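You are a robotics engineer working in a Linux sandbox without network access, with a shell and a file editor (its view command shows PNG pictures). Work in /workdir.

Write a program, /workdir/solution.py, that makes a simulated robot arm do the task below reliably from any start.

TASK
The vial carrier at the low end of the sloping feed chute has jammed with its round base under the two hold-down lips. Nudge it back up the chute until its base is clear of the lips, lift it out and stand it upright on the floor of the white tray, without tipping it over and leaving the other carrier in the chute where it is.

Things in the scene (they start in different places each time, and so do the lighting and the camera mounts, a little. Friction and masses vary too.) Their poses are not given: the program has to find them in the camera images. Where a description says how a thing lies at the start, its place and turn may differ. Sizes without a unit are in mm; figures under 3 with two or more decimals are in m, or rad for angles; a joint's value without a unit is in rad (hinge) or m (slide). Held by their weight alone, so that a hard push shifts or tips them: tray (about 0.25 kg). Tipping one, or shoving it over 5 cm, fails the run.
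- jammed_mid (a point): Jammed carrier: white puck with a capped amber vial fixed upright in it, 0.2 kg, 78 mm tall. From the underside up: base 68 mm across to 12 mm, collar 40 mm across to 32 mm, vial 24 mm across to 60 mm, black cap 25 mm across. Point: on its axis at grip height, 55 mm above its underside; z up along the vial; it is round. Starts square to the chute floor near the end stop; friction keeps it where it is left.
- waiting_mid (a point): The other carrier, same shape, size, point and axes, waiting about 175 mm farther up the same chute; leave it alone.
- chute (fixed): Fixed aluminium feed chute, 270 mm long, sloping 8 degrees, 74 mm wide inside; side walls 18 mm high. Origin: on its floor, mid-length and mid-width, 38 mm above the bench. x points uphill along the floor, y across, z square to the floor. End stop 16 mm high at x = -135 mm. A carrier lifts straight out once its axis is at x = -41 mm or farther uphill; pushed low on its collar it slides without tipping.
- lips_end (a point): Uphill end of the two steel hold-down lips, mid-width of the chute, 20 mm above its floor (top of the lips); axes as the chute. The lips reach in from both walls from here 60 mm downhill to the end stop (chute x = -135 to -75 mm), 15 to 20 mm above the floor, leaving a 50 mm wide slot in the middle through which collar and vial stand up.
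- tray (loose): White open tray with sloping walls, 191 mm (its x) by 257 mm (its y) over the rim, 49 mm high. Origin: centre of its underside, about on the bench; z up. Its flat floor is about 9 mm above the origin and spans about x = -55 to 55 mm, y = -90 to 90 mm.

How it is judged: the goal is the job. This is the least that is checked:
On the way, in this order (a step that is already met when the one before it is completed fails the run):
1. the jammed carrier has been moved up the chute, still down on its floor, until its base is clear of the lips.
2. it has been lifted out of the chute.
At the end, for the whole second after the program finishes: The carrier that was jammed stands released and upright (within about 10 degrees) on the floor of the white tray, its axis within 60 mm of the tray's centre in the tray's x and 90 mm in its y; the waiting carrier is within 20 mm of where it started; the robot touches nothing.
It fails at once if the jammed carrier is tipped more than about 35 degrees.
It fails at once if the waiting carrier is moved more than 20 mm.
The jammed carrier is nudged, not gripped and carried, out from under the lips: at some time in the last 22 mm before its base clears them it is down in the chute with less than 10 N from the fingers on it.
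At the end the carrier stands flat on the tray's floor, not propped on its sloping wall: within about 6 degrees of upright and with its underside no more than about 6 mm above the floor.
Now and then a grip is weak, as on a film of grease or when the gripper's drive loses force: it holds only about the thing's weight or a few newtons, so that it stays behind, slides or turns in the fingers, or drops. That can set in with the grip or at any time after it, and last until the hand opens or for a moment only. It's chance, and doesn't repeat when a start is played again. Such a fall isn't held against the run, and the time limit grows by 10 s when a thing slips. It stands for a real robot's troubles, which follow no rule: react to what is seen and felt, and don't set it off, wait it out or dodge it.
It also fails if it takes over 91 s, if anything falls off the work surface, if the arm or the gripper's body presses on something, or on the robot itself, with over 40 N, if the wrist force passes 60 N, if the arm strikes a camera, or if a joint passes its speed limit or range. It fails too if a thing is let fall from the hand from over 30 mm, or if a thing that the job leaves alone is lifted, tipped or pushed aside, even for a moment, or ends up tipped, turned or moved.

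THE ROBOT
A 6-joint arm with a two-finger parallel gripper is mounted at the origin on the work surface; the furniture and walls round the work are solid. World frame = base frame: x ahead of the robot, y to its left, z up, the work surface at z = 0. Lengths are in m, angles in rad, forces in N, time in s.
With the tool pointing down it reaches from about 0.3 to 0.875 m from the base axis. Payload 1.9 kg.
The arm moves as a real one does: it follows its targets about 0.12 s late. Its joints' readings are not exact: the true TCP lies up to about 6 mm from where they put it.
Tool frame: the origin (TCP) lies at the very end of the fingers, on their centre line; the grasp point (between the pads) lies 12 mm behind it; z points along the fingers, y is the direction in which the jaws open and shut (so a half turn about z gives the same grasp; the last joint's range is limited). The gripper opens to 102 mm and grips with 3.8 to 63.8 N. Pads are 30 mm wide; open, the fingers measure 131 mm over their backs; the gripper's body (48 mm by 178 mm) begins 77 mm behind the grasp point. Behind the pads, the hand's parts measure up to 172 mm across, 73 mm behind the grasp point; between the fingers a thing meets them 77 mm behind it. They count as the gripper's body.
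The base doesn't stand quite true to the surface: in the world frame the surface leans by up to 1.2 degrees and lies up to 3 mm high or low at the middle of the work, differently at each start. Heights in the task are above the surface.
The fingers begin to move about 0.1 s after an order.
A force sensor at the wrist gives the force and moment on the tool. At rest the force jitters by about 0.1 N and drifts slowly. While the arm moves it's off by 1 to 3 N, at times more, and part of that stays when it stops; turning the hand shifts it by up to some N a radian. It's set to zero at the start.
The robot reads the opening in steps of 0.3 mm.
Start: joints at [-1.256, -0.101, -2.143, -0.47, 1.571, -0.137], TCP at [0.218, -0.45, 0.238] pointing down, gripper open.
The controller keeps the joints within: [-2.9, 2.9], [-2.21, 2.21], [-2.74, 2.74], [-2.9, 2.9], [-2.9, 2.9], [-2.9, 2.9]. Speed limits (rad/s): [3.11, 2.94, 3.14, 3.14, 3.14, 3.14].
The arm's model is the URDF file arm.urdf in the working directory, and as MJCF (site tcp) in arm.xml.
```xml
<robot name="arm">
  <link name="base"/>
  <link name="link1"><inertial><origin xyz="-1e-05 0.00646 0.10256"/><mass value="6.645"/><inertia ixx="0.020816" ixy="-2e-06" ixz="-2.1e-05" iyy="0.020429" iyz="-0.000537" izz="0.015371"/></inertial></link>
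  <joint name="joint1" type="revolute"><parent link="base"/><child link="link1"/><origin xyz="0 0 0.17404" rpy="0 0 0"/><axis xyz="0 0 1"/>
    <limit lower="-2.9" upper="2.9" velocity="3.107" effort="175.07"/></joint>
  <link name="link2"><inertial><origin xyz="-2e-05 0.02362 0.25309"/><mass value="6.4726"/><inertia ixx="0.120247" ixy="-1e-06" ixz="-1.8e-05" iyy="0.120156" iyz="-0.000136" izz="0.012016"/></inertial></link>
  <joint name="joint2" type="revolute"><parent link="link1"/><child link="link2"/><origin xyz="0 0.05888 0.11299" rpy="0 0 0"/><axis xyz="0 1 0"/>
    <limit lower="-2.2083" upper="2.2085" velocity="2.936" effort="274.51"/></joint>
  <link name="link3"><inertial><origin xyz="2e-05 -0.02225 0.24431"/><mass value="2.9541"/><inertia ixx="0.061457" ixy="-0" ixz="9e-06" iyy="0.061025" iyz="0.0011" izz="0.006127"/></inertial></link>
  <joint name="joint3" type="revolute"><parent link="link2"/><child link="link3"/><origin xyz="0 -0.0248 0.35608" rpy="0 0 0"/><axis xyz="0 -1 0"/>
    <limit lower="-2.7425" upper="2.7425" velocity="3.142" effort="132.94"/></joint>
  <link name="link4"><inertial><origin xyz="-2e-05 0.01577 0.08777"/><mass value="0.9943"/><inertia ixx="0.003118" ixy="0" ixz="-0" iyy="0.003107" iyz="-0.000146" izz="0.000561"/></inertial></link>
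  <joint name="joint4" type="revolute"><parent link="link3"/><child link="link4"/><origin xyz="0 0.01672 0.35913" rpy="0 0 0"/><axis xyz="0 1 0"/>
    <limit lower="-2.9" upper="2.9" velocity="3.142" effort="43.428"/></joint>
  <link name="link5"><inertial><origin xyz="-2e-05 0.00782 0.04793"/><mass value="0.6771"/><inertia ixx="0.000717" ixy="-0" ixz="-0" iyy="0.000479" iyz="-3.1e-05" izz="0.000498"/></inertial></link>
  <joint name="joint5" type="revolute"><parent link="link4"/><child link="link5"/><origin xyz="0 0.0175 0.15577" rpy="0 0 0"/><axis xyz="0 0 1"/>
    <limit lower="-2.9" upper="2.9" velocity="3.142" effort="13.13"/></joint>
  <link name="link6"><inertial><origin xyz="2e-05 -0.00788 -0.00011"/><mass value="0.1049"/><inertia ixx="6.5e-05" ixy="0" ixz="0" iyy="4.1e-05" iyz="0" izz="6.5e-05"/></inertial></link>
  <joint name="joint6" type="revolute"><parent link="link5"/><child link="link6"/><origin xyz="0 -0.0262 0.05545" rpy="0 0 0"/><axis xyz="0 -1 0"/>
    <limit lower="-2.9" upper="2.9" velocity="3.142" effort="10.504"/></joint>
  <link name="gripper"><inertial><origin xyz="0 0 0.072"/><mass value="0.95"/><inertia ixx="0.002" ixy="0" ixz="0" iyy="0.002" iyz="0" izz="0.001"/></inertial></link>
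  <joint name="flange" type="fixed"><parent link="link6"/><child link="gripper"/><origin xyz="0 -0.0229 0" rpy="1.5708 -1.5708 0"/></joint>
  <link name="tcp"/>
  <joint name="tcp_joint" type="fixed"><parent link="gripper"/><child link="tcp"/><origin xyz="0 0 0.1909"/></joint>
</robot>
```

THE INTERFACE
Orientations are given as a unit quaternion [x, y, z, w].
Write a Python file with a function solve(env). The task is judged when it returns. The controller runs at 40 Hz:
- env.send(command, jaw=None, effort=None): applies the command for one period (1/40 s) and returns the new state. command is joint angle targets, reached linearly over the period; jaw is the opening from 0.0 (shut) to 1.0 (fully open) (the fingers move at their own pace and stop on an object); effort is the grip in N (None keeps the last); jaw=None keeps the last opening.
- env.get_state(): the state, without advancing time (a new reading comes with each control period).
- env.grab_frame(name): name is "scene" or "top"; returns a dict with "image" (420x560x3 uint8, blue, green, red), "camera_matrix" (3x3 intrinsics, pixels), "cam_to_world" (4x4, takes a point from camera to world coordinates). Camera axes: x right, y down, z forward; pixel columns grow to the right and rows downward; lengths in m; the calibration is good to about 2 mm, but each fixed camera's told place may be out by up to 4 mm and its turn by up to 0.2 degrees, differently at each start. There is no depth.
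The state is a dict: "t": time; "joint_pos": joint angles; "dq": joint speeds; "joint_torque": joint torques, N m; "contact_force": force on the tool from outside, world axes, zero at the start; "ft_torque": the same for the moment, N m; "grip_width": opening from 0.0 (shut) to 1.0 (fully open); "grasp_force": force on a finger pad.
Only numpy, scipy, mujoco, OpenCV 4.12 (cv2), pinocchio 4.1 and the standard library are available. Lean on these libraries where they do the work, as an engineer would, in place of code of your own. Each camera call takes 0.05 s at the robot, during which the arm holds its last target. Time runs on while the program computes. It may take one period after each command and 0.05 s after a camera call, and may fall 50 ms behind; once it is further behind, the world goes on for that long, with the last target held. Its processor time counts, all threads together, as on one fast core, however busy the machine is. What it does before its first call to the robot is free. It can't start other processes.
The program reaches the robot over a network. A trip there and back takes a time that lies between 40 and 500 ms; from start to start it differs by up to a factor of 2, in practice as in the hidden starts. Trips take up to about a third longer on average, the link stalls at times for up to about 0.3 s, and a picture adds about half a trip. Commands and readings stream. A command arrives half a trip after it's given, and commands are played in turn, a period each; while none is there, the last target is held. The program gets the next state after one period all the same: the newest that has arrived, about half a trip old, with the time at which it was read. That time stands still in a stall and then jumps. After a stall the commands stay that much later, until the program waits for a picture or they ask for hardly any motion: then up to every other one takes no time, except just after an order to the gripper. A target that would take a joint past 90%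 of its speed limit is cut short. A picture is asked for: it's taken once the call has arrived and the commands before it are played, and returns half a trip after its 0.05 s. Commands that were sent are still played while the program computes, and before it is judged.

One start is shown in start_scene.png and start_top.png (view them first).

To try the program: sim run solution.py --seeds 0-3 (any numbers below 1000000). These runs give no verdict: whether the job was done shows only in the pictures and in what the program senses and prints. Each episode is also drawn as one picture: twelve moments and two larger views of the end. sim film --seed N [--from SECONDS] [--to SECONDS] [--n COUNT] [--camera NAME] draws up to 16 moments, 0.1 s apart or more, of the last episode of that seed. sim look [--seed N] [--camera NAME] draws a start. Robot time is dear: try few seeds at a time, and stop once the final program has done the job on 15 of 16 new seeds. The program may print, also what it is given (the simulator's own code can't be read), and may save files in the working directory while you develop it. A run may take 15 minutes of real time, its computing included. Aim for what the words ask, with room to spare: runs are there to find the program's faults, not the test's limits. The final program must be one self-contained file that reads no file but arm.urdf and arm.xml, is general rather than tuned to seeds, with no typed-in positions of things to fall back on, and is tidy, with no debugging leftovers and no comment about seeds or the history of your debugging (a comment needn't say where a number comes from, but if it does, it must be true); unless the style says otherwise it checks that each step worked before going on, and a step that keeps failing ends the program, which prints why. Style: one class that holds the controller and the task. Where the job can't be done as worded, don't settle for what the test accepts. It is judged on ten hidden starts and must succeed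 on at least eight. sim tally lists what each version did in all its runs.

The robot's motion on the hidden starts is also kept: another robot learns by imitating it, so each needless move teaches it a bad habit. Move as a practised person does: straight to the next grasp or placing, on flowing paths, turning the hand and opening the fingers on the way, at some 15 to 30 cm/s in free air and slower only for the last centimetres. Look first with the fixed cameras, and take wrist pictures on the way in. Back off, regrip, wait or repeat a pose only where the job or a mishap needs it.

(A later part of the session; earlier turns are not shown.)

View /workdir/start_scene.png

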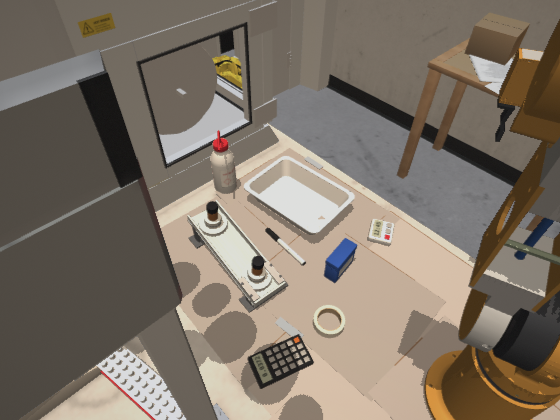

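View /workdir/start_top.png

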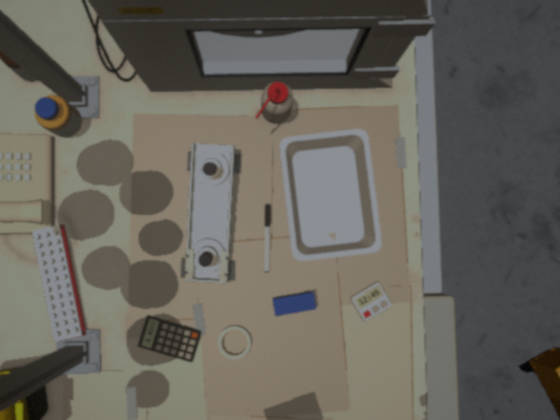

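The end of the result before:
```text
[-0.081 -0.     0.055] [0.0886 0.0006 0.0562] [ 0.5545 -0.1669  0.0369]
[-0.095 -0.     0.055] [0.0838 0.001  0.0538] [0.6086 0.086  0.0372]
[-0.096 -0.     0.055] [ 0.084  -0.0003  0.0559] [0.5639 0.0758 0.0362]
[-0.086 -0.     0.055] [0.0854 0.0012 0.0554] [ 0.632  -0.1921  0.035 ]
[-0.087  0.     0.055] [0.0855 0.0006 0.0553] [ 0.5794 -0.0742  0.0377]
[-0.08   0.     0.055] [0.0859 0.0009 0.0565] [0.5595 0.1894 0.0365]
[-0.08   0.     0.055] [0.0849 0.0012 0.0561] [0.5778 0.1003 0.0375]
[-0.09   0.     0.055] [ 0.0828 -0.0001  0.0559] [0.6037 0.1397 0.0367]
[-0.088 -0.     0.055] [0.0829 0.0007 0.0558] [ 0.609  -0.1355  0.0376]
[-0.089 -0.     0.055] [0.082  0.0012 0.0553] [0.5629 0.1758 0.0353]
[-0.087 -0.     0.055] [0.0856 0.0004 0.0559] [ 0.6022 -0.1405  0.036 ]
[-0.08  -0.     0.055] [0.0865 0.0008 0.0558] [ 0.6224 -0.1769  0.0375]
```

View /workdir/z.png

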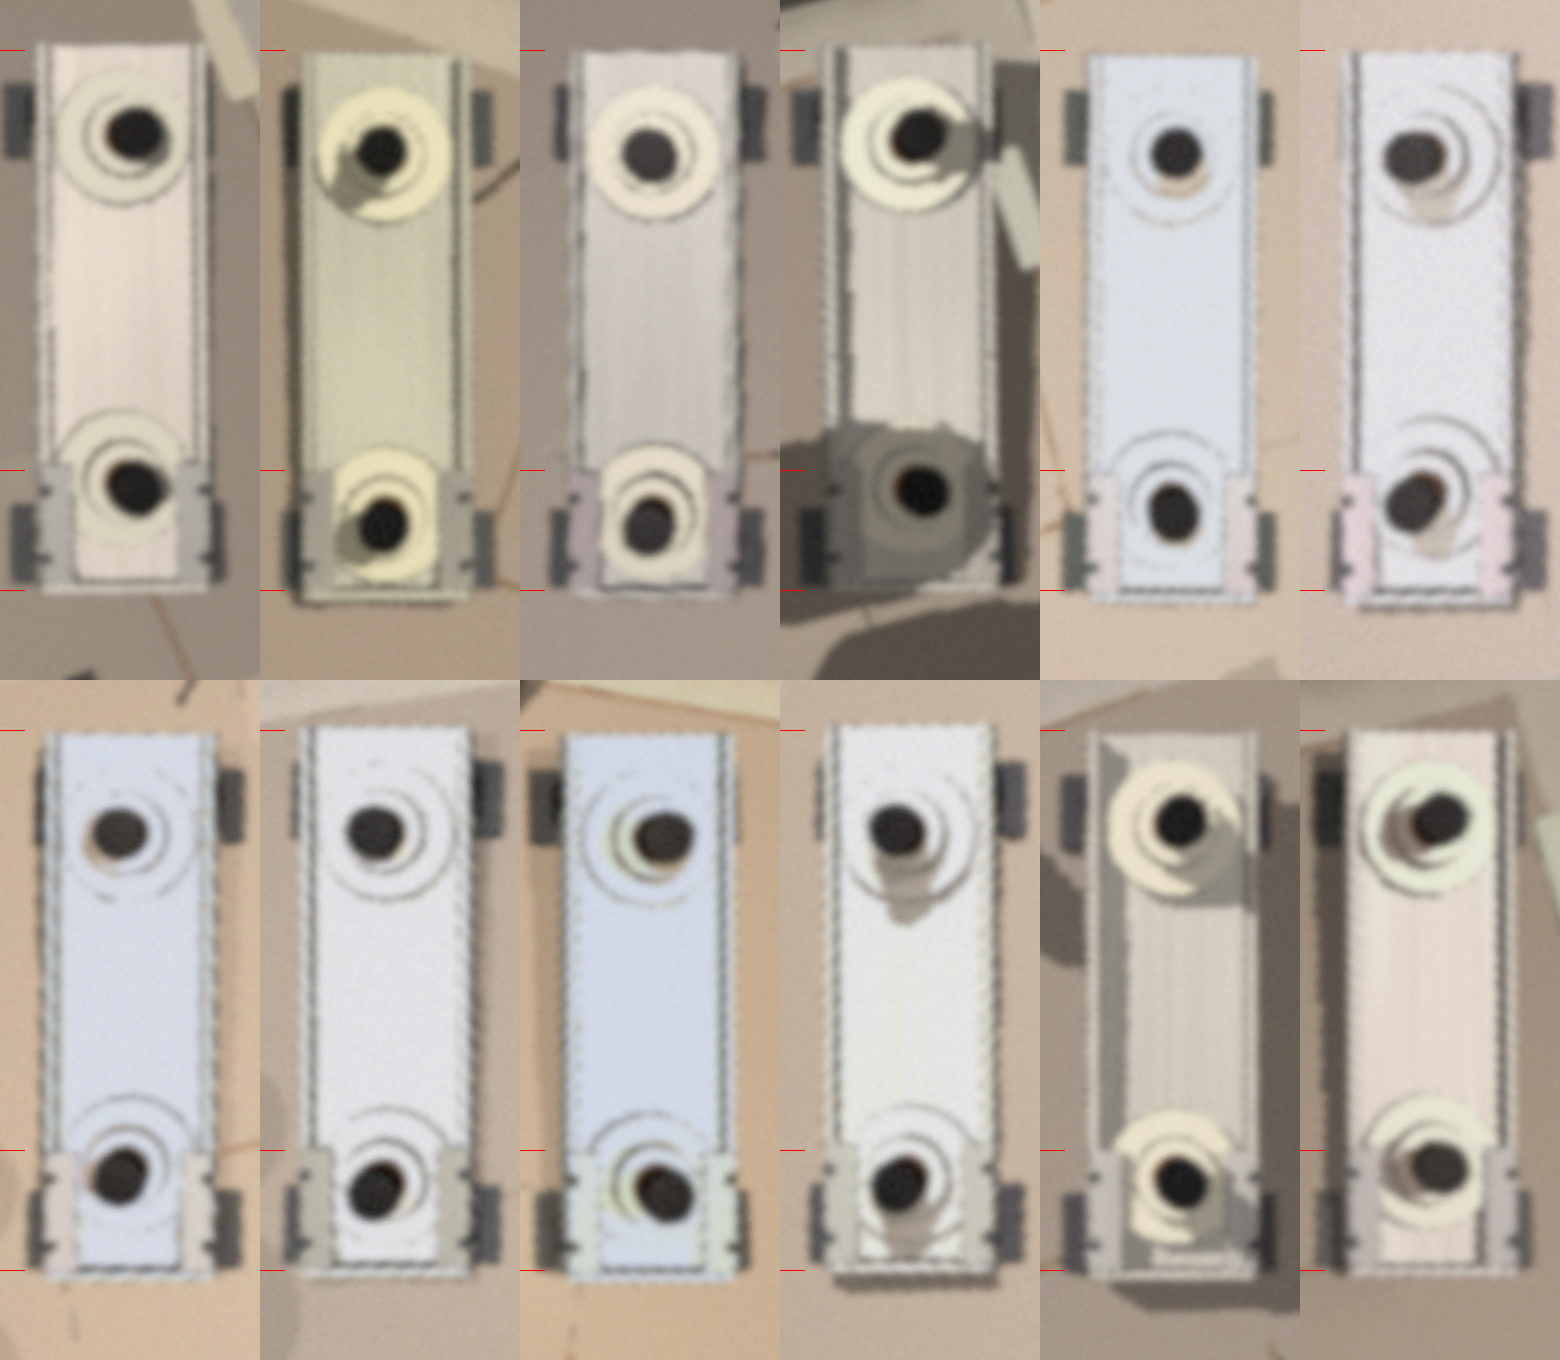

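```bash
cd /workdir; sim run dev.py --seeds 2-2; ls pics; cat > pl.py <<'E'
import pickle,glob,sys,numpy as np,mujoco
np.set_printoptions(precision=1,suppress=True,linewidth=170,floatmode='fixed')
m=mujoco.MjModel.from_xml_path('arm.xml');d=mujoco.MjData(m)
def fk(q): d.qpos[:]=q; mujoco.mj_kinematics(m,d); return d.site_xpos[0].copy()*1e3
def load(i): return pickle.load(open(sorted(glob.glob('logs/*.pkl'))[i],'rb'))
if __name__=='__main__':
  L=load(int(sys.argv[1])); st=int(sys.argv[2]); a,b=(int(sys.argv[3]),int(sys.argv[4])) if len(sys.argv)>3 else (0,9999)
  for i,(q,j,s) in enumerate(L['rows']):
    mk=[n for n,k in L['marks'] if k==i]
    if a<=i<b and (i%st==0 or mk): print(i,'%.2f'%s['t'],fk(q),fk(s['joint_pos']),'F',s['contact_force'],'jaw %.0f %.1f g %.1f'%(j*102,s['grip_width']*102,s['grasp_force']),*mk)
E
python3 pl.py -1 3
```

```text
seed 2: stopped at 10.37 s: the program stopped with an error, or used up its computing time (10.37 s, 0.13 s of it while the program computed)
  peaks (forces smoothed over 0.04 s; joint_speed as a share of its limit): {'wrist_N': 28.75, 'joint_speed': 0.33}
  printed:
    Traceback (most recent call last):
    numpy._core._exceptions._UFuncOutputCastingError: Cannot cast ufunc 'multiply' output from dtype('float64') to dtype('bool') with casting rule 'same_kind'
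    
    During handling of the above exception, another exception occurred:
    
    Traceback (most recent call last):
      File "/workdir/dev.py", line 582, in solve
        try: r.run()
             ~~~~~^^
      File "/workdir/dev.py", line 549, in run
        if not self.seen_at(mid, axis):
               ~~~~~~~~~~~~^^^^^^^^^^^
      File "/workdir/dev.py", line 579, in g
        print('%s %.2f-%.2f'%(n,t,r.state['t']),np.round(o,4) if o is not None and not isinstance(o,bool) else o,'gap %.1f'%(r.gap()*1e3),'tcp',r.pose[:3].round(4)); return o
                                                ~~~~~~~~^^^^^
    numpy._core._exceptions._UFuncOutputCastingError: Cannot cast ufunc 'multiply' output from dtype('float64') to dtype('bool') with casting rule 'same_kind'
    find_chute 0.00-0.00 [ 0.5434 -0.1646  0.0774] gap 102.1 tcp [ 0.2182 -0.4494  0.2379]
    reach_down 0.00-3.24 True gap 67.9 tcp [ 0.5475 -0.1659  0.0467]
    nudge 0.00-4.67 [ 0.602  -0.1828  0.0861] gap 67.9 tcp [ 0.6194 -0.1882  0.0573]
    grip 4.67-5.48 True gap 23.7 tcp [ 0.6036 -0.1833  0.0742]
    carry 5.48-8.99 True gap 24.0 tcp [0.611  0.1778 0.0531]
    release 8.99-10.03 None gap 56.1 tcp [0.611  0.1778 0.1281]
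seed 2 drawn, picture: /workdir/pics/film_13_2.png
1 run
film_13_2.png
0 0.51 [ 218.2 -449.4  237.9] [ 218.2 -449.4  237.9] F [-0.1 -0.1  0.1] jaw 102 102.1 g 0.0 find_chute nudge reach_down
3 0.58 [ 218.8 -448.8  237.7] [ 218.2 -449.4  237.9] F [0.1 0.0 0.0] jaw 102 102.1 g 0.0
6 0.67 [ 223.3 -444.7  236.1] [ 218.2 -449.4  237.9] F [ 0.1 -0.0 -0.1] jaw 102 102.1 g 0.0
9 0.74 [ 233.9 -435.1  232.6] [ 218.2 -449.3  237.9] F [-0.1  0.1  0.1] jaw 100 102.1 g 0.0
12 0.82 [ 248.4 -422.1  227.7] [ 218.9 -448.4  237.4] F [-0.5 -0.5  0.9] jaw 99 102.1 g 0.0
15 0.89 [ 263.5 -408.4  222.6] [ 223.1 -444.7  235.8] F [-0.3 -1.8  1.1] jaw 97 101.5 g 0.0
18 0.96 [ 278.7 -394.8  217.5] [ 231.3 -437.3  233.0] F [-1.0 -0.9  1.6] jaw 96 100.9 g 0.0
21 1.03 [ 293.8 -381.1  212.5] [ 244.7 -425.2  228.5] F [-0.2 -0.5  0.5] jaw 94 99.5 g 0.0
24 1.12 [ 308.9 -367.5  207.4] [ 261.7 -410.0  223.1] F [ 0.4 -0.3  0.6] jaw 92 97.7 g 0.0
27 1.19 [ 324.1 -353.8  202.3] [ 277.1 -396.2  218.2] F [-1.3 -1.4  0.7] jaw 91 96.3 g 0.0
30 1.25 [ 339.2 -340.2  197.2] [ 289.0 -385.5  214.4] F [-0.3 -0.9 -0.7] jaw 89 94.8 g 0.0
33 1.34 [ 354.3 -326.5  192.1] [ 307.7 -368.9  208.8] F [-0.2 -1.2 -1.3] jaw 87 92.8 g 0.0
36 1.41 [ 369.4 -312.9  187.0] [ 321.2 -356.8  204.4] F [ 0.2 -2.0 -1.3] jaw 86 91.4 g 0.0
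39 1.49 [ 384.6 -299.2  181.9] [ 338.0 -341.6  198.7] F [ 0.7 -0.9 -0.8] jaw 84 89.6 g 0.0
42 1.57 [ 399.7 -285.6  176.8] [ 353.1 -328.0  193.6] F [-1.1  0.1  0.0] jaw 83 88.2 g 0.0
45 1.64 [ 414.8 -271.9  171.7] [ 368.3 -314.3  188.5] F [ 0.2 -0.8 -0.4] jaw 81 86.4 g 0.0
48 1.71 [ 429.9 -258.3  166.7] [ 381.7 -302.2  184.0] F [ 0.4 -1.1 -1.0] jaw 79 85.0 g 0.0
51 1.79 [ 445.1 -244.6  161.6] [ 398.6 -287.1  178.3] F [-0.8 -0.8 -0.5] jaw 78 83.3 g 0.0
54 1.87 [ 460.2 -231.0  156.5] [ 413.5 -273.2  172.9] F [-0.2 -1.2  0.3] jaw 76 81.5 g 0.0
57 1.94 [ 475.3 -217.3  151.4] [ 427.4 -259.5  167.1] F [-2.4 -0.6 -0.5] jaw 75 80.1 g 0.0
60 2.02 [ 490.5 -203.7  146.3] [ 441.8 -246.6  162.4] F [-2.2  0.1 -0.0] jaw 73 78.6 g 0.0
63 2.09 [ 505.6 -190.0  141.2] [ 456.8 -233.4  157.6] F [-0.2 -0.8  0.1] jaw 71 76.9 g 0.0
66 2.17 [ 520.1 -177.0  135.9] [ 471.9 -219.7  152.5] F [-1.4 -0.3  0.4] jaw 70 75.2 g 0.0
69 2.24 [ 531.3 -167.4  129.3] [ 487.0 -206.0  147.3] F [-1.6 -0.6  0.3] jaw 69 73.7 g 0.0
72 2.32 [ 536.9 -163.5  120.5] [ 502.1 -192.4  142.1] F [-0.5 -0.7 -0.3] jaw 68 72.0 g 0.0
75 2.39 [ 539.0 -163.3  110.4] [ 516.5 -179.3  136.8] F [-1.7 -0.1  0.3] jaw 68 70.5 g 0.0
78 2.46 [ 540.4 -163.7  100.0] [ 527.2 -169.7  131.1] F [-0.9 -0.6  0.1] jaw 68 69.4 g 0.0
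81 2.54 [ 541.7 -164.1   89.6] [ 535.3 -163.0  122.0] F [-0.4 -0.1  0.9] jaw 68 68.2 g 0.0
84 2.60 [ 543.1 -164.6   79.2] [ 537.8 -161.7  114.4] F [-0.6 -0.5  0.6] jaw 68 68.2 g 0.0
87 2.68 [ 544.5 -165.0   69.1] [ 539.6 -162.2  102.9] F [-1.9 -0.9 -0.1] jaw 68 67.9 g 0.0
90 2.77 [ 545.6 -165.3   61.0] [ 541.1 -162.9   91.4] F [-1.2 -0.0 -0.7] jaw 68 67.9 g 0.0
93 2.84 [ 546.3 -165.5   55.9] [ 542.4 -163.5   81.1] F [-1.3 -1.0 -0.6] jaw 68 67.9 g 0.0
96 2.92 [ 546.7 -165.7   52.6] [ 543.5 -164.0   70.8] F [-1.4 -0.5 -0.1] jaw 68 67.9 g 0.0
99 2.98 [ 547.1 -165.8   49.8] [ 544.1 -164.3   62.6] F [-1.1 -1.2 -0.2] jaw 68 67.9 g 0.0
102 3.07 [ 547.4 -165.9   47.7] [ 544.6 -164.6   55.3] F [-1.4 -0.9 -0.5] jaw 68 67.9 g 0.0
105 3.14 [ 547.5 -165.9   46.9] [ 545.7 -165.1   52.3] F [-1.2 -1.4  0.0] jaw 68 67.9 g 0.0
108 3.22 [ 547.5 -165.9   46.8] [ 546.8 -165.6   50.7] F [-1.2 -1.5  0.2] jaw 68 67.9 g 0.0
111 3.29 [ 547.5 -165.9   46.8] [ 547.4 -165.9   49.0] F [-0.9 -1.3  0.0] jaw 68 67.9 g 0.0
114 3.36 [ 548.4 -166.2   46.9] [ 547.5 -166.0   47.8] F [-1.0 -1.2  0.3] jaw 68 67.9 g 0.0
117 3.43 [ 551.1 -167.0   47.3] [ 547.5 -166.0   47.2] F [-1.0 -0.9  0.1] jaw 68 67.9 g 0.0
120 3.52 [ 554.6 -168.1   47.8] [ 547.8 -166.1   47.4] F [-0.8 -0.6  0.3] jaw 68 67.9 g 0.0
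123 3.59 [ 558.2 -169.2   48.3] [ 549.4 -166.7   48.2] F [-1.2 -1.1  0.5] jaw 68 67.9 g 0.0
126 3.67 [ 562.3 -170.5   48.9] [ 552.0 -167.5   48.4] F [-1.3 -1.6  0.5] jaw 68 67.9 g 0.0
129 3.74 [ 567.0 -172.0   49.6] [ 555.2 -168.4   48.6] F [-1.1 -1.3  0.1] jaw 68 67.9 g 0.0
132 3.82 [ 572.0 -173.5   50.4] [ 558.5 -169.4   48.8] F [-1.5 -0.7  0.6] jaw 68 67.9 g 0.0
135 3.88 [ 577.0 -175.1   51.1] [ 561.9 -170.4   49.1] F [-1.6 -0.5  0.6] jaw 68 67.9 g 0.0
138 3.97 [ 581.9 -176.6   51.8] [ 567.0 -172.0   49.7] F [-2.5 -0.4  1.2] jaw 68 67.9 g 0.6
141 4.03 [ 586.9 -178.1   52.5] [ 570.8 -173.2   50.3] F [-2.0 -0.9  0.8] jaw 68 67.9 g 0.6
144 4.12 [ 591.9 -179.7   53.3] [ 576.9 -175.0   51.2] F [-2.7 -1.1  1.6] jaw 68 67.9 g 0.6
147 4.19 [ 596.8 -181.2   54.0] [ 581.8 -176.6   51.8] F [-2.7 -0.3  1.6] jaw 68 67.9 g 0.6
150 4.25 [ 601.8 -182.8   54.7] [ 585.7 -177.7   52.4] F [-2.2 -0.5  1.2] jaw 68 67.9 g 0.5
153 4.34 [ 606.8 -184.3   55.5] [ 591.7 -179.6   53.2] F [-1.9 -0.6  1.2] jaw 68 67.9 g 0.5
156 4.40 [ 611.7 -185.8   56.2] [ 595.6 -180.8   53.8] F [-2.8 -0.6  1.1] jaw 68 67.9 g 0.6
159 4.47 [ 616.4 -187.3   56.9] [ 600.5 -182.4   54.5] F [-3.0 -0.1  1.7] jaw 68 67.9 g 0.6
162 4.56 [ 619.0 -188.1   57.3] [ 606.0 -184.1   55.3] F [-2.1 -0.5  1.1] jaw 68 67.9 g 0.6
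165 4.63 [ 619.4 -188.2   57.3] [ 611.0 -185.6   56.1] F [-2.4 -0.7  1.7] jaw 68 67.9 g 0.6
167 4.69 [ 619.4 -188.2   57.3] [ 614.5 -186.7   56.6] F [-2.0 -1.0  2.0] jaw 68 67.9 g 0.5 grip
168 4.72 [ 619.3 -188.2   57.4] [ 615.8 -187.1   56.8] F [-1.5 -1.1  1.8] jaw 68 67.9 g 0.5
171 4.79 [ 617.4 -187.6   59.5] [ 618.4 -187.9   57.1] F [-1.6 -0.5  1.0] jaw 66 67.9 g 0.5
174 4.87 [ 612.7 -186.1   64.5] [ 619.1 -188.1   57.0] F [-2.1 -0.7  1.1] jaw 61 67.9 g 0.5
177 4.93 [ 607.7 -184.6   69.8] [ 619.0 -188.0   57.0] F [-0.8 -1.2 -0.1] jaw 56 67.9 g 0.0
180 5.02 [ 604.2 -183.5   73.5] [ 616.8 -187.1   58.3] F [-1.0 -1.1 -1.0] jaw 53 66.5 g 0.0
183 5.09 [ 603.6 -183.3   74.2] [ 612.5 -185.2   62.4] F [-0.8 -1.3 -1.4] jaw 52 62.7 g 0.0
186 5.17 [ 603.6 -183.3   74.2] [ 608.3 -183.8   69.1] F [-1.8 -1.2 -0.3] jaw 0 57.8 g 0.0
189 5.24 [ 603.6 -183.3   74.2] [ 605.9 -183.3   75.2] F [-1.5 -0.7  0.6] jaw 0 54.1 g 0.0
192 5.32 [ 603.6 -183.3   74.2] [ 605.2 -183.5   77.4] F [-1.0 -0.8  0.5] jaw 0 52.3 g 0.0
195 5.38 [ 603.6 -183.3   74.2] [ 604.7 -183.5   76.6] F [-1.4 -0.5  0.1] jaw 0 47.1 g 0.0
198 5.47 [ 603.6 -183.3   74.2] [ 603.9 -183.3   74.7] F [-6.2 -0.2  3.3] jaw 0 24.3 g 3.2
200 5.52 [ 603.6 -183.3   74.2] [ 603.9 -183.4   74.5] F [-6.8  1.6 12.3] jaw 0 23.7 g 15.0 carry
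201 5.53 [ 603.6 -183.3   74.2] [ 604.0 -183.4   74.6] F [-5.4  0.9 10.3] jaw 0 23.7 g 15.0
204 5.62 [ 603.6 -183.3   74.7] [ 603.9 -183.4   74.5] F [-5.4  0.8 10.3] jaw 0 23.7 g 15.0
207 5.69 [ 603.3 -183.2   77.0] [ 603.9 -183.4   74.5] F [-5.3  1.0 10.3] jaw 0 23.7 g 15.0
210 5.75 [ 602.7 -183.0   81.5] [ 603.9 -183.4   74.5] F [-5.4  0.6 10.2] jaw 0 23.7 g 15.0
213 5.84 [ 601.7 -182.7   88.2] [ 603.8 -183.3   74.6] F [-0.7 -1.2  1.7] jaw 0 23.7 g 15.0
216 5.91 [ 600.5 -182.4   97.2] [ 602.8 -182.9   74.7] F [-0.9 -1.4 -2.1] jaw 0 23.7 g 15.0
219 5.98 [ 599.2 -181.9  107.4] [ 601.2 -182.4   77.2] F [-1.2 -0.9 -2.9] jaw 0 23.7 g 15.0
222 6.06 [ 597.8 -181.5  117.8] [ 600.6 -182.2   83.8] F [-1.7 -1.3 -1.7] jaw 0 23.7 g 15.0
225 6.14 [ 596.4 -180.7  128.0] [ 600.0 -182.1   94.5] F [-1.5 -1.0 -2.3] jaw 0 23.7 g 15.0
228 6.21 [ 595.5 -176.1  136.2] [ 599.3 -182.0  104.2] F [-1.3 -0.8 -2.2] jaw 0 23.7 g 15.0
231 6.29 [ 595.5 -163.6  140.1] [ 598.0 -181.6  116.4] F [-0.9 -1.2 -1.9] jaw 0 23.7 g 15.0
234 6.37 [ 596.2 -144.5  140.7] [ 596.8 -181.0  127.0] F [-1.4 -0.4 -1.7] jaw 0 23.7 g 15.0
237 6.44 [ 597.1 -123.6  140.2] [ 595.9 -177.9  136.1] F [-1.0 -2.1 -0.8] jaw 0 23.7 g 15.0
240 6.51 [ 598.0 -102.6  139.7] [ 595.7 -169.4  141.1] F [-1.2 -3.2 -0.4] jaw 0 23.7 g 15.0
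243 6.59 [599.0 -81.6 139.2] [ 596.3 -150.0  142.3] F [-1.2 -2.5 -1.9] jaw 0 23.7 g 15.0
246 6.67 [599.9 -60.7 138.7] [ 596.9 -128.6  141.2] F [-2.1 -1.9 -3.0] jaw 0 23.7 g 15.0
249 6.73 [600.8 -39.7 138.2] [ 597.6 -109.2  140.2] F [ 0.5 -0.5 -2.8] jaw 0 23.7 g 15.0
252 6.81 [601.7 -18.7 137.7] [598.6 -87.8 139.5] F [ 0.9 -0.2 -0.8] jaw 0 23.7 g 15.0
255 6.88 [602.7   2.3 137.2] [599.0 -66.6 138.5] F [-0.3 -1.5 -0.7] jaw 0 23.7 g 15.0
258 6.97 [603.6  23.2 136.7] [599.6 -43.2 137.5] F [-0.9 -1.3 -2.0] jaw 0 23.7 g 15.0
261 7.04 [604.5  44.2 136.2] [600.5 -22.3 137.2] F [-1.0 -0.0 -2.1] jaw 0 23.7 g 15.0
264 7.11 [605.4  65.2 135.7] [601.6  -3.7 137.4] F [-0.1 -0.7 -0.8] jaw 0 23.7 g 15.0
267 7.19 [606.4  86.2 135.2] [602.7  19.6 137.2] F [-0.2 -1.1 -2.0] jaw 0 23.7 g 15.0
270 7.26 [607.3 107.1 134.7] [603.5  38.2 136.8] F [-1.0 -1.7 -1.2] jaw 0 23.7 g 15.0
273 7.34 [608.2 128.1 134.2] [604.5  61.3 136.1] F [-2.5 -0.8 -2.1] jaw 0 23.7 g 15.0
276 7.42 [609.1 148.8 133.6] [605.4  82.2 135.6] F [-0.8 -1.9 -2.2] jaw 0 23.7 g 15.0
279 7.49 [609.9 166.2 131.3] [606.3 103.1 135.1] F [-0.3 -1.1 -1.8] jaw 0 23.7 g 15.0
282 7.57 [610.3 175.7 125.4] [607.3 124.0 134.6] F [-0.4 -1.0 -1.2] jaw 0 23.7 g 15.0
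285 7.64 [610.4 178.0 116.0] [608.3 144.7 134.1] F [-0.5 -1.0 -1.3] jaw 0 23.7 g 15.0
288 7.72 [610.4 178.1 105.5] [609.4 162.7 132.5] F [-1.0  0.1 -2.1] jaw 0 23.7 g 15.0
291 7.78 [610.4 178.1  95.0] [609.7 172.5 128.9] F [-1.5  1.4 -1.8] jaw 0 23.7 g 15.0
294 7.86 [610.4 178.1  84.6] [609.8 178.1 119.3] F [-2.2 -0.4 -1.6] jaw 0 23.7 g 15.0
297 7.94 [610.4 178.1  75.2] [610.1 178.3 107.4] F [-1.5 -1.0 -2.0] jaw 0 23.7 g 15.0
300 8.02 [610.4 178.1  68.7] [609.9 177.9  96.3] F [-1.1 -1.0 -1.5] jaw 0 23.7 g 15.0
303 8.09 [610.4 178.1  65.4] [609.7 177.7  85.6] F [-1.3 -0.7 -0.8] jaw 0 23.7 g 15.0
306 8.17 [610.4 178.1  63.5] [609.5 177.5  75.8] F [-0.8 -1.8 -2.4] jaw 0 23.7 g 15.0
309 8.24 [610.4 178.1  61.6] [609.1 177.5  68.2] F [-1.2 -0.8 -3.0] jaw 0 23.7 g 15.0
312 8.32 [610.4 178.1  59.7] [609.3 177.5  64.3] F [-1.1 -0.9 -2.7] jaw 0 23.7 g 15.0
315 8.38 [610.4 178.1  57.8] [610.0 177.6  63.3] F [-1.0 -1.1 -2.0] jaw 0 23.7 g 15.0
318 8.46 [610.4 178.1  56.0] [610.7 177.8  62.7] F [-0.4 -1.1 -2.0] jaw 0 23.7 g 15.0
321 8.54 [610.4 178.1  54.1] [611.1 177.9  61.3] F [-0.6 -0.9 -1.9] jaw 0 23.7 g 15.0
324 8.61 [610.4 178.1  52.2] [611.1 177.9  59.5] F [-0.8 -1.3 -2.4] jaw 0 23.7 g 15.0
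327 8.69 [610.4 178.1  50.3] [610.8 177.8  56.9] F [-0.9 -1.3 -2.2] jaw 0 23.7 g 15.0
330 8.77 [610.4 178.1  48.5] [610.6 177.8  54.7] F [-1.1 -1.1 -2.4] jaw 0 23.7 g 15.0
333 8.84 [610.4 178.1  46.6] [611.0 177.8  53.1] F [-2.4 -3.4  9.2] jaw 0 23.7 g 15.0
336 8.92 [610.7 178.0  49.9] [612.3 178.1  52.9] F [-6.5 -2.1 18.6] jaw 0 24.0 g 15.1
339 8.99 [611.0 177.8  53.1] [613.5 178.4  52.8] F [-8.4 -1.8 24.4] jaw 0 24.0 g 15.0
340 9.02 [611.0 177.8  53.1] [613.9 178.5  52.7] F [-9.2 -2.0 27.5] jaw 56 24.0 g 15.1 release
342 9.07 [611.0 177.8  53.1] [614.4 178.6  52.7] F [-8.5 -2.0 25.9] jaw 56 24.0 g 15.0
345 9.14 [611.0 177.8  53.1] [613.3 178.4  52.9] F [ 0.6 -1.1  2.4] jaw 56 23.7 g 15.0
348 9.22 [611.0 177.8  53.1] [611.8 178.1  53.1] F [-1.0 -1.2 -0.6] jaw 56 24.9 g 0.0
351 9.28 [611.0 177.8  53.1] [611.6 178.0  53.3] F [-0.9 -1.3  0.0] jaw 56 38.2 g 0.0
354 9.37 [611.0 177.8  53.7] [611.3 178.0  53.0] F [-1.0 -0.9 -0.1] jaw 56 52.6 g 0.0
357 9.43 [611.0 177.8  57.7] [611.1 178.0  52.9] F [-0.9 -0.7  0.1] jaw 56 55.2 g 0.0
360 9.51 [611.0 177.8  67.2] [611.0 177.9  52.8] F [-1.0 -1.3  0.0] jaw 56 55.8 g 0.0
363 9.59 [611.0 177.8  80.1] [610.5 177.8  53.2] F [-1.1 -1.4 -0.5] jaw 56 56.1 g 0.0
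366 9.62 [611.0 177.8  93.6] [610.3 177.8  53.8] F [-1.1 -1.2 -0.9] jaw 56 56.1 g 0.0
369 9.74 [611.0 177.8 107.0] [609.0 177.6  64.3] F [-0.5 -1.4 -1.7] jaw 56 56.1 g 0.0
372 9.82 [611.0 177.8 118.8] [610.6 177.9  76.5] F [-1.3 -1.9 -0.1] jaw 56 56.1 g 0.0
375 9.88 [611.0 177.8 125.8] [612.0 178.1  83.0] F [-0.7 -0.8  0.6] jaw 56 56.1 g 0.0
378 9.96 [611.0 177.8 127.9] [610.0 177.7  89.7] F [-1.2 -1.9 -1.1] jaw 56 56.1 g 0.0
381 10.03 [611.0 177.8 128.1] [609.5 177.6  99.6] F [-1.6  0.0  0.1] jaw 56 56.1 g 0.0
```

View /workdir/pics/film_13_2.png

```bash
cd /workdir; sim film --seed 2 --from 2.8 --to 6.4 --n 12; python3 - <<'E'
from pl import *
import cv2
L=load(-1); cv2.imwrite('z.png',np.hstack([f['image'] for n,i,f in L['frames']]))
E
```

View /workdir/z.png

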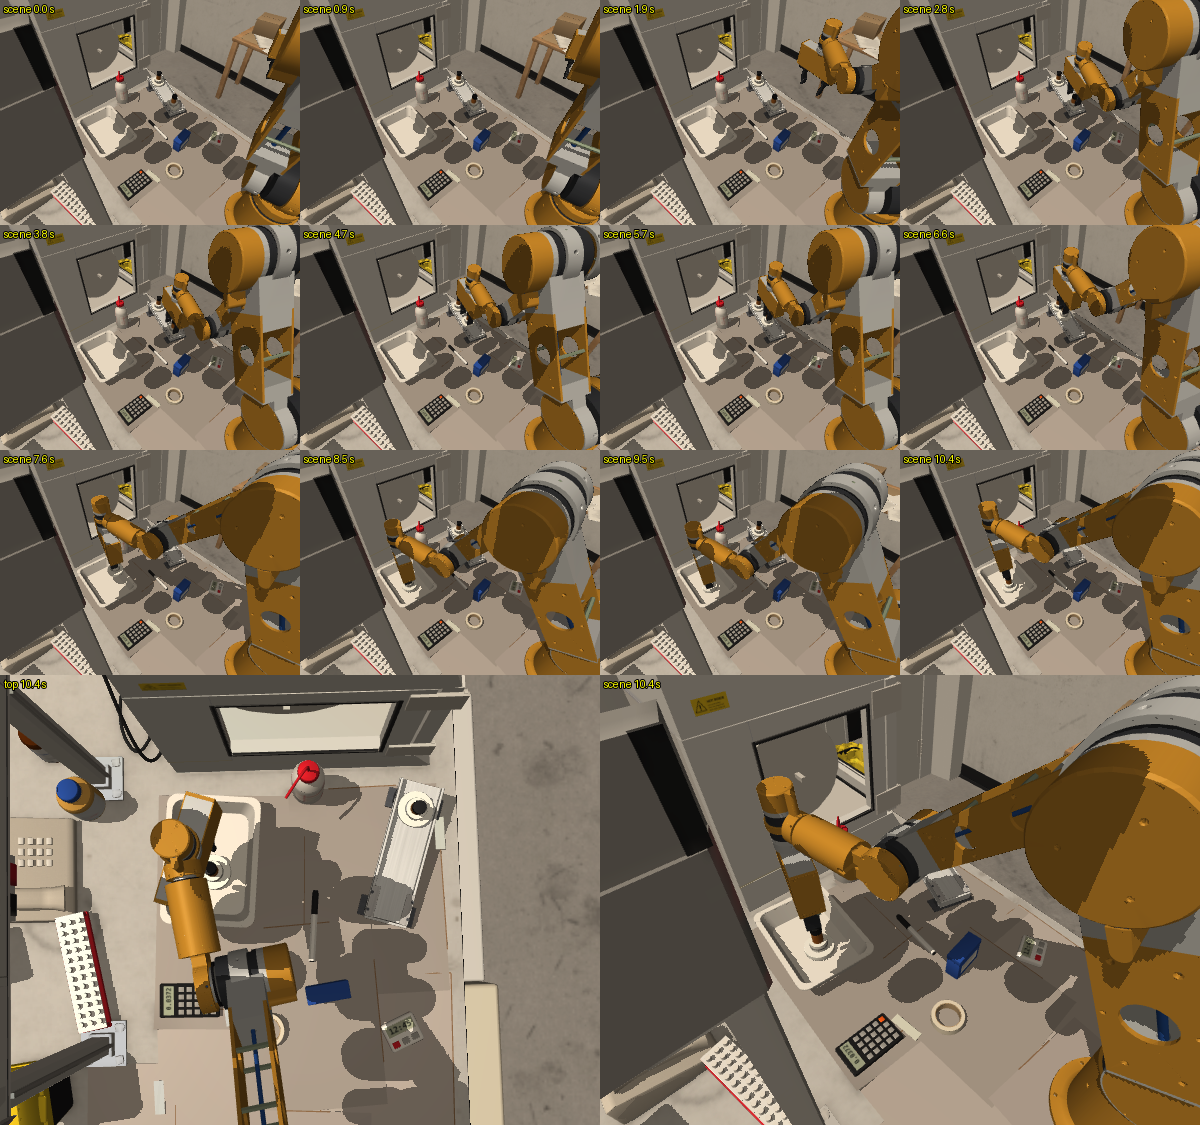

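```text
picture: /workdir/pics/part_0_2.png
```

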